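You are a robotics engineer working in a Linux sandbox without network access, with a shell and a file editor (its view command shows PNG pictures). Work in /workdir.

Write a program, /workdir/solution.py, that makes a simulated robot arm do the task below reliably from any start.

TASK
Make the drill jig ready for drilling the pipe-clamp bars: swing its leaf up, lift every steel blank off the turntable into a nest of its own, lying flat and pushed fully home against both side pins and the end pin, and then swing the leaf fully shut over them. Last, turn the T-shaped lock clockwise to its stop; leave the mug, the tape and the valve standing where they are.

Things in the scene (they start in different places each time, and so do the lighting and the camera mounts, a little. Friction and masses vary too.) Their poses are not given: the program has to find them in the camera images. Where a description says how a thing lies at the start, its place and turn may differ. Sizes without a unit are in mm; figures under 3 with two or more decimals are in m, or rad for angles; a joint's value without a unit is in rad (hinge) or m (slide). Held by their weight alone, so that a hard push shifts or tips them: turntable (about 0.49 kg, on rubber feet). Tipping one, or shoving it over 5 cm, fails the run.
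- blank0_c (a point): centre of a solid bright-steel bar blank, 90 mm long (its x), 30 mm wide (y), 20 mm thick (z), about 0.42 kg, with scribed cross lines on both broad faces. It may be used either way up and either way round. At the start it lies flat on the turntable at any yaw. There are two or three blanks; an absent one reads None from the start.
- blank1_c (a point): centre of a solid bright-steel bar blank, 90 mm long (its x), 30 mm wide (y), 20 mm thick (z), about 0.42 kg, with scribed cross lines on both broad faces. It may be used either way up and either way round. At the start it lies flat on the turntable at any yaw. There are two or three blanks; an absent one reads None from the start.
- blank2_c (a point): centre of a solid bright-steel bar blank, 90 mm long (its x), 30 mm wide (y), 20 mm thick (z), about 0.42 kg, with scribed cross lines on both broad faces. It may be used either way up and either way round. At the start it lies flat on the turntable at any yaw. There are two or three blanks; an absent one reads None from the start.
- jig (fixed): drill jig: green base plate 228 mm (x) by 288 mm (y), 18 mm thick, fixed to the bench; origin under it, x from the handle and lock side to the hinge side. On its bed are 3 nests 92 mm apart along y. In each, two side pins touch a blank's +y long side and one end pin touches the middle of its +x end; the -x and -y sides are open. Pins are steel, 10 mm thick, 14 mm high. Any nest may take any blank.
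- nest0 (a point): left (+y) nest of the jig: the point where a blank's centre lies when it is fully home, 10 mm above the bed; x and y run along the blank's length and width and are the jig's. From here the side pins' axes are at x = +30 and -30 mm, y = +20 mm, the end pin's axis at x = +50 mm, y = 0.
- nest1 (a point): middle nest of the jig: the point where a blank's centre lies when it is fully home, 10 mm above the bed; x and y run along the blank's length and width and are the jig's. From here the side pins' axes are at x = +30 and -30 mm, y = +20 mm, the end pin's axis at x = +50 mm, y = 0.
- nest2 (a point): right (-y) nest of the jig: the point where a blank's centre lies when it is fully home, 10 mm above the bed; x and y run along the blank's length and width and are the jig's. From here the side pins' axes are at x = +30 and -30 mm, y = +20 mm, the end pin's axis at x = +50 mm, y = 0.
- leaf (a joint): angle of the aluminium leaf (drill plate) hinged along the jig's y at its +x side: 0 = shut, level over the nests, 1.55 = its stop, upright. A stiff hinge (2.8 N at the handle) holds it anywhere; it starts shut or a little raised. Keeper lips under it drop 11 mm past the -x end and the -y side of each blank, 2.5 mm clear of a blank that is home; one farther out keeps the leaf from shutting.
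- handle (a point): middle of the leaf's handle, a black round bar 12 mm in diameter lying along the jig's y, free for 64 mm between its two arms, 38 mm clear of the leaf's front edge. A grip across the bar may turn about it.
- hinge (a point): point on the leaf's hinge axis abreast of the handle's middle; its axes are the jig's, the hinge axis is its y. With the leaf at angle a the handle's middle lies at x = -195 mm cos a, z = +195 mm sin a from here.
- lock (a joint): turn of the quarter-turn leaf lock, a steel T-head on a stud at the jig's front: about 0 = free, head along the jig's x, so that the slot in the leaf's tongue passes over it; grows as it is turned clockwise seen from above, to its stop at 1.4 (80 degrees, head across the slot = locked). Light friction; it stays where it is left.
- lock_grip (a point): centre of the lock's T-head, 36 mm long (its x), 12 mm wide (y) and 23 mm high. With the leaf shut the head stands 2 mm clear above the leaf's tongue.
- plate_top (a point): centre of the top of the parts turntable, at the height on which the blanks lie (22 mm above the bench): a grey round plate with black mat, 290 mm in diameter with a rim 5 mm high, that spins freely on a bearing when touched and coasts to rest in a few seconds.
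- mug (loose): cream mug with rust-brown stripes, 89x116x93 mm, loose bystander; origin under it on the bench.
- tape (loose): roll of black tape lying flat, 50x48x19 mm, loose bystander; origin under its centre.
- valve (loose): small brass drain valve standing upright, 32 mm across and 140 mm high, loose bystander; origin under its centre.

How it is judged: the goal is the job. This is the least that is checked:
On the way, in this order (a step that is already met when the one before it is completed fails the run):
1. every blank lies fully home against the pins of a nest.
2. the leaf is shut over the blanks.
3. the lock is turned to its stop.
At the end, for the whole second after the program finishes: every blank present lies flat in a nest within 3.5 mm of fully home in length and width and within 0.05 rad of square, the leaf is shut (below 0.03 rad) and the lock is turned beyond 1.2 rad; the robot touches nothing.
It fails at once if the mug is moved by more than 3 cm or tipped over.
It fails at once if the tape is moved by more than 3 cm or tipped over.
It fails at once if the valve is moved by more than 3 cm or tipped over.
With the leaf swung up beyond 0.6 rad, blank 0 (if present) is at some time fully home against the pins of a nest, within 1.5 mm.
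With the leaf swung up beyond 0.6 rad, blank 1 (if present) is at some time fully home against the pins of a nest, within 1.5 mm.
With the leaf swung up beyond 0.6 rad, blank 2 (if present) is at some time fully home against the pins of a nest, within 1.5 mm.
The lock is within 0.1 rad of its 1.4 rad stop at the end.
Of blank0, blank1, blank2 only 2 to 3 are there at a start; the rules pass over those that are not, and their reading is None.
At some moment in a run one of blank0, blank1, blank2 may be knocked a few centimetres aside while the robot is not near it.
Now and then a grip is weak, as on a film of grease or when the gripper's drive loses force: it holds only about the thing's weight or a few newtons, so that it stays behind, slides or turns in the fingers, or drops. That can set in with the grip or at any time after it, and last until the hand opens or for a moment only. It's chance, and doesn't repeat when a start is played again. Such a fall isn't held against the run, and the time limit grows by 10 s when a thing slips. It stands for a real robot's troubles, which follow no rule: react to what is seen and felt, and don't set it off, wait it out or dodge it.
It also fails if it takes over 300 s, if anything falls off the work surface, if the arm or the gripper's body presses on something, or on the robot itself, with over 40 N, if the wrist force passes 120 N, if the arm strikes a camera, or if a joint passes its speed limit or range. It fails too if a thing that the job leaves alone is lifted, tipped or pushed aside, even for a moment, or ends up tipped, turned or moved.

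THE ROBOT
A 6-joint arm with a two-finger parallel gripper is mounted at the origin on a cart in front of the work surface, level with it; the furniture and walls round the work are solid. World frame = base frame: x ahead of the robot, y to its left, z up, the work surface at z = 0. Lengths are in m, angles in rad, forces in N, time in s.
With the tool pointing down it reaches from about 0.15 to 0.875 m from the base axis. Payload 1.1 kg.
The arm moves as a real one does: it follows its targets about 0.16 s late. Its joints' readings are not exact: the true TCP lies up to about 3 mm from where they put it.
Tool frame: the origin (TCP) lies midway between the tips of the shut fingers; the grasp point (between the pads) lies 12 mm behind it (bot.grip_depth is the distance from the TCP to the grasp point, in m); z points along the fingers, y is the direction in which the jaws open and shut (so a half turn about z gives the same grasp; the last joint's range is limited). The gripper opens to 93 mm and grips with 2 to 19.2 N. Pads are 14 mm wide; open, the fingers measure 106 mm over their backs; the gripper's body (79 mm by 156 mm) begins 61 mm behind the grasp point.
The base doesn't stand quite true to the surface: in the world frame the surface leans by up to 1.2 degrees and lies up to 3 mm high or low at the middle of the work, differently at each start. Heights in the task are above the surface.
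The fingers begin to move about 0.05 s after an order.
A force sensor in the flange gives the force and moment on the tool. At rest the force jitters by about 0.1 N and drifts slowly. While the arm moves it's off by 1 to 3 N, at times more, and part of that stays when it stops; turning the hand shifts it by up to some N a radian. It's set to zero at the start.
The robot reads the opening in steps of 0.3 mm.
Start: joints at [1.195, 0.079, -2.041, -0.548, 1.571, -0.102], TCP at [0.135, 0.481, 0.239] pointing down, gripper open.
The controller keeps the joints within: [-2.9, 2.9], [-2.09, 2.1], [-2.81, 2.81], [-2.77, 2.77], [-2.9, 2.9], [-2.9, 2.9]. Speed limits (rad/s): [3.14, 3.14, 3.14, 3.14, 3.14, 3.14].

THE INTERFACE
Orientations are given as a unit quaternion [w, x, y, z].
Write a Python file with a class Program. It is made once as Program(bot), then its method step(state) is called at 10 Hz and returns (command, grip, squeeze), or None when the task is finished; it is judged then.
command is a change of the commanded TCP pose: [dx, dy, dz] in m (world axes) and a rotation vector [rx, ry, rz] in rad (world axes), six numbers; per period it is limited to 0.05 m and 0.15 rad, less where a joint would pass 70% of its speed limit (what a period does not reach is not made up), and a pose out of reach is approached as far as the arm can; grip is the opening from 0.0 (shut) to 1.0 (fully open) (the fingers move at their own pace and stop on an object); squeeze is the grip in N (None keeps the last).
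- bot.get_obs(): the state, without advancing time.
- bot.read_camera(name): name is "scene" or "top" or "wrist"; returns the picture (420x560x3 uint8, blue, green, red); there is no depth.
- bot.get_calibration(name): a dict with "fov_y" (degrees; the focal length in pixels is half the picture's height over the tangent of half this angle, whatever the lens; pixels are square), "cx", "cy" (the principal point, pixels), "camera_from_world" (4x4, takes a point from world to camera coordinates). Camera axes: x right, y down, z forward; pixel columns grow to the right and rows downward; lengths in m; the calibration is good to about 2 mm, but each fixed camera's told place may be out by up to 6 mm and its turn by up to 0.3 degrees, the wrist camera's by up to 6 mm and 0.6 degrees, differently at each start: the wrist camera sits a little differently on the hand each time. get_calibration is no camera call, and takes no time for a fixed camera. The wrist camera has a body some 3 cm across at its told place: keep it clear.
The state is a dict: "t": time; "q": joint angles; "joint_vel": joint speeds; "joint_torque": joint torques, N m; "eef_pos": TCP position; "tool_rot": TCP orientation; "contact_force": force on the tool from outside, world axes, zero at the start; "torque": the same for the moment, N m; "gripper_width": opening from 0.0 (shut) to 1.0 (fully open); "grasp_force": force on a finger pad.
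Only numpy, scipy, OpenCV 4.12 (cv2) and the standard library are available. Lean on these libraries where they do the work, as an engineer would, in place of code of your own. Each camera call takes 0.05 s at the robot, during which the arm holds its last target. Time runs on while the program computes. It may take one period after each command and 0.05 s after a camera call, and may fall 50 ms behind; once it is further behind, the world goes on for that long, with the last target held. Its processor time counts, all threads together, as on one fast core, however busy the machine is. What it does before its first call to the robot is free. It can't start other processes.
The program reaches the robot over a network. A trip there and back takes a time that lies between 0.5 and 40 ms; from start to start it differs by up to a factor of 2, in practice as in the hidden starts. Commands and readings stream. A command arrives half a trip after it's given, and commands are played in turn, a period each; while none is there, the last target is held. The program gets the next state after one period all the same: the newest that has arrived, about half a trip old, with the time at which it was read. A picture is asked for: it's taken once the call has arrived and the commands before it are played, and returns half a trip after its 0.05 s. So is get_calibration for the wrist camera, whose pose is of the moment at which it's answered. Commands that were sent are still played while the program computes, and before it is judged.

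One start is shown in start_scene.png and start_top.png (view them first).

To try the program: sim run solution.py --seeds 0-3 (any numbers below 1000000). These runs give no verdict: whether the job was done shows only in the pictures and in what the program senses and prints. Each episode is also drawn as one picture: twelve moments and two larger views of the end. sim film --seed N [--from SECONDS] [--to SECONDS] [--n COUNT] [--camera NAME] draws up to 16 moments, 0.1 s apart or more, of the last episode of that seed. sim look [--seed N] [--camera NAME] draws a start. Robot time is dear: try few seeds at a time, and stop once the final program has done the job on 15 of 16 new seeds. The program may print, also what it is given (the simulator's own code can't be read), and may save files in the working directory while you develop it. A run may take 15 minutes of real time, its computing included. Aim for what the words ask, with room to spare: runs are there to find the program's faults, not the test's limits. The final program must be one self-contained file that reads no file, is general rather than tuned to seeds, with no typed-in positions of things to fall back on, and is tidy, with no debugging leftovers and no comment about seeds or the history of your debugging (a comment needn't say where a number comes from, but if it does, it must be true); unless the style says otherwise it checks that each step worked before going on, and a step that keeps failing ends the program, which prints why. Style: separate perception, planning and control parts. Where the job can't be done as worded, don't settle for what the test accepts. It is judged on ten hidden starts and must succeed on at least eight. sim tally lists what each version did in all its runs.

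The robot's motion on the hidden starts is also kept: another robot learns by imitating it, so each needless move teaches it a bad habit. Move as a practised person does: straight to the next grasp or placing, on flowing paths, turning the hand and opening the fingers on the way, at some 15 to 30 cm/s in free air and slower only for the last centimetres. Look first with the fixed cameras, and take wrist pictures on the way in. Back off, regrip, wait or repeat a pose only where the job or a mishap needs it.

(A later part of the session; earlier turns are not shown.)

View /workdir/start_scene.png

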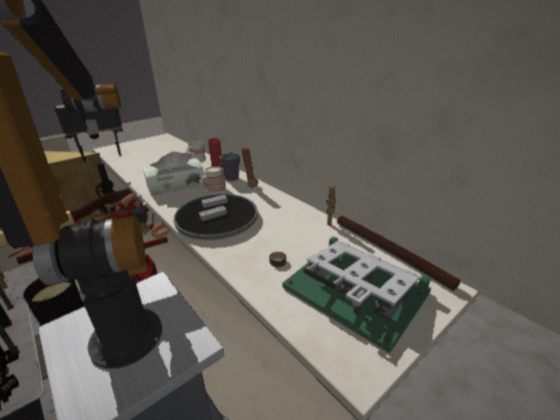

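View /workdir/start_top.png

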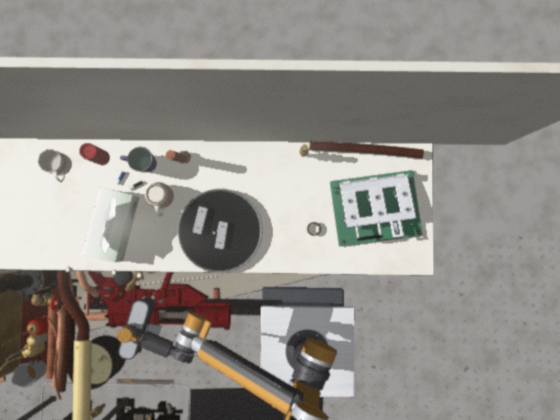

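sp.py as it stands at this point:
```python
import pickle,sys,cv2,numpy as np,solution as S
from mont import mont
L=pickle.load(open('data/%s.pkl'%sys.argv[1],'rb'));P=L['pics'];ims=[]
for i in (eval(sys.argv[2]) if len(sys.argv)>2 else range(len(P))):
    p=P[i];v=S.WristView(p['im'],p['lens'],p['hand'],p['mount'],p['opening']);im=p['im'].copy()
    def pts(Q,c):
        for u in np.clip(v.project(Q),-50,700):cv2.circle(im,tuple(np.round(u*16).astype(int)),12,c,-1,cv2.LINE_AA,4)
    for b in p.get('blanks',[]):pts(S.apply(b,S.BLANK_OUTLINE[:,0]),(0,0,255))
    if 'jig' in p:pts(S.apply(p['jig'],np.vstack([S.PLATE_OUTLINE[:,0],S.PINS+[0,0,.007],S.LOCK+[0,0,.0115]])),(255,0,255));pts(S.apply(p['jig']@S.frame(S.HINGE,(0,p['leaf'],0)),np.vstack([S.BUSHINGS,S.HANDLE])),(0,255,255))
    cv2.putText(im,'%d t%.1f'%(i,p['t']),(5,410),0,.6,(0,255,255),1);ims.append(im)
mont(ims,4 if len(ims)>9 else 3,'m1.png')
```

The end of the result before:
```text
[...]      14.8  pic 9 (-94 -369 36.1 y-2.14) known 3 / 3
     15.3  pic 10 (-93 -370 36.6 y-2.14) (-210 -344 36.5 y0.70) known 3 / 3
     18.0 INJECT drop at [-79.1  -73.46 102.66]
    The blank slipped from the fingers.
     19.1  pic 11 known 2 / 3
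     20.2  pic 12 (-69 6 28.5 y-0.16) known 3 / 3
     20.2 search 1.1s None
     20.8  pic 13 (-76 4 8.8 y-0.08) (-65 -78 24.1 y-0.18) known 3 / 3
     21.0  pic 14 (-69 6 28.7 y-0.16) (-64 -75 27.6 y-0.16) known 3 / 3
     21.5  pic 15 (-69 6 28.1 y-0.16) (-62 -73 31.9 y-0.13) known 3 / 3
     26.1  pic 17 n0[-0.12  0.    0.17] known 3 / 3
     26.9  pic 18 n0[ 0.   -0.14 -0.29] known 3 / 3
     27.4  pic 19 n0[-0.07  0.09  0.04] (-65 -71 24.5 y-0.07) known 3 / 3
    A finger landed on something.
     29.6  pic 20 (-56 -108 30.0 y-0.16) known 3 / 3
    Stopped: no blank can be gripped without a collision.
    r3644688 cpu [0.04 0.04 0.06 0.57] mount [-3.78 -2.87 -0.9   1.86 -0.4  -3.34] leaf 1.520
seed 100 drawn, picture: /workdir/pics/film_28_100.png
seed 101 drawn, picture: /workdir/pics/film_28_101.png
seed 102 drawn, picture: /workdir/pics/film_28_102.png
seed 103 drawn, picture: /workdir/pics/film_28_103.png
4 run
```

```bash
cd /workdir; python3 sp.py r3674878 "[5,6,7,11,12,16,20,21]"; cp m1.png a1.png; python3 sp.py r3654523 "[5,6,9,10,17,19,20,21,24]"; cp m1.png a2.png;python3 sp.py r3762678 "[6,9,10,11,14,15,16,18,19,21,63,77]";cp m1.png a3.png;python3 sp.py r3644688 "[5,6,7,8,11,13,15,19,20]"
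```

View /workdir/a1.png

View /workdir/a2.png

View /workdir/a3.png

View /workdir/m1.png

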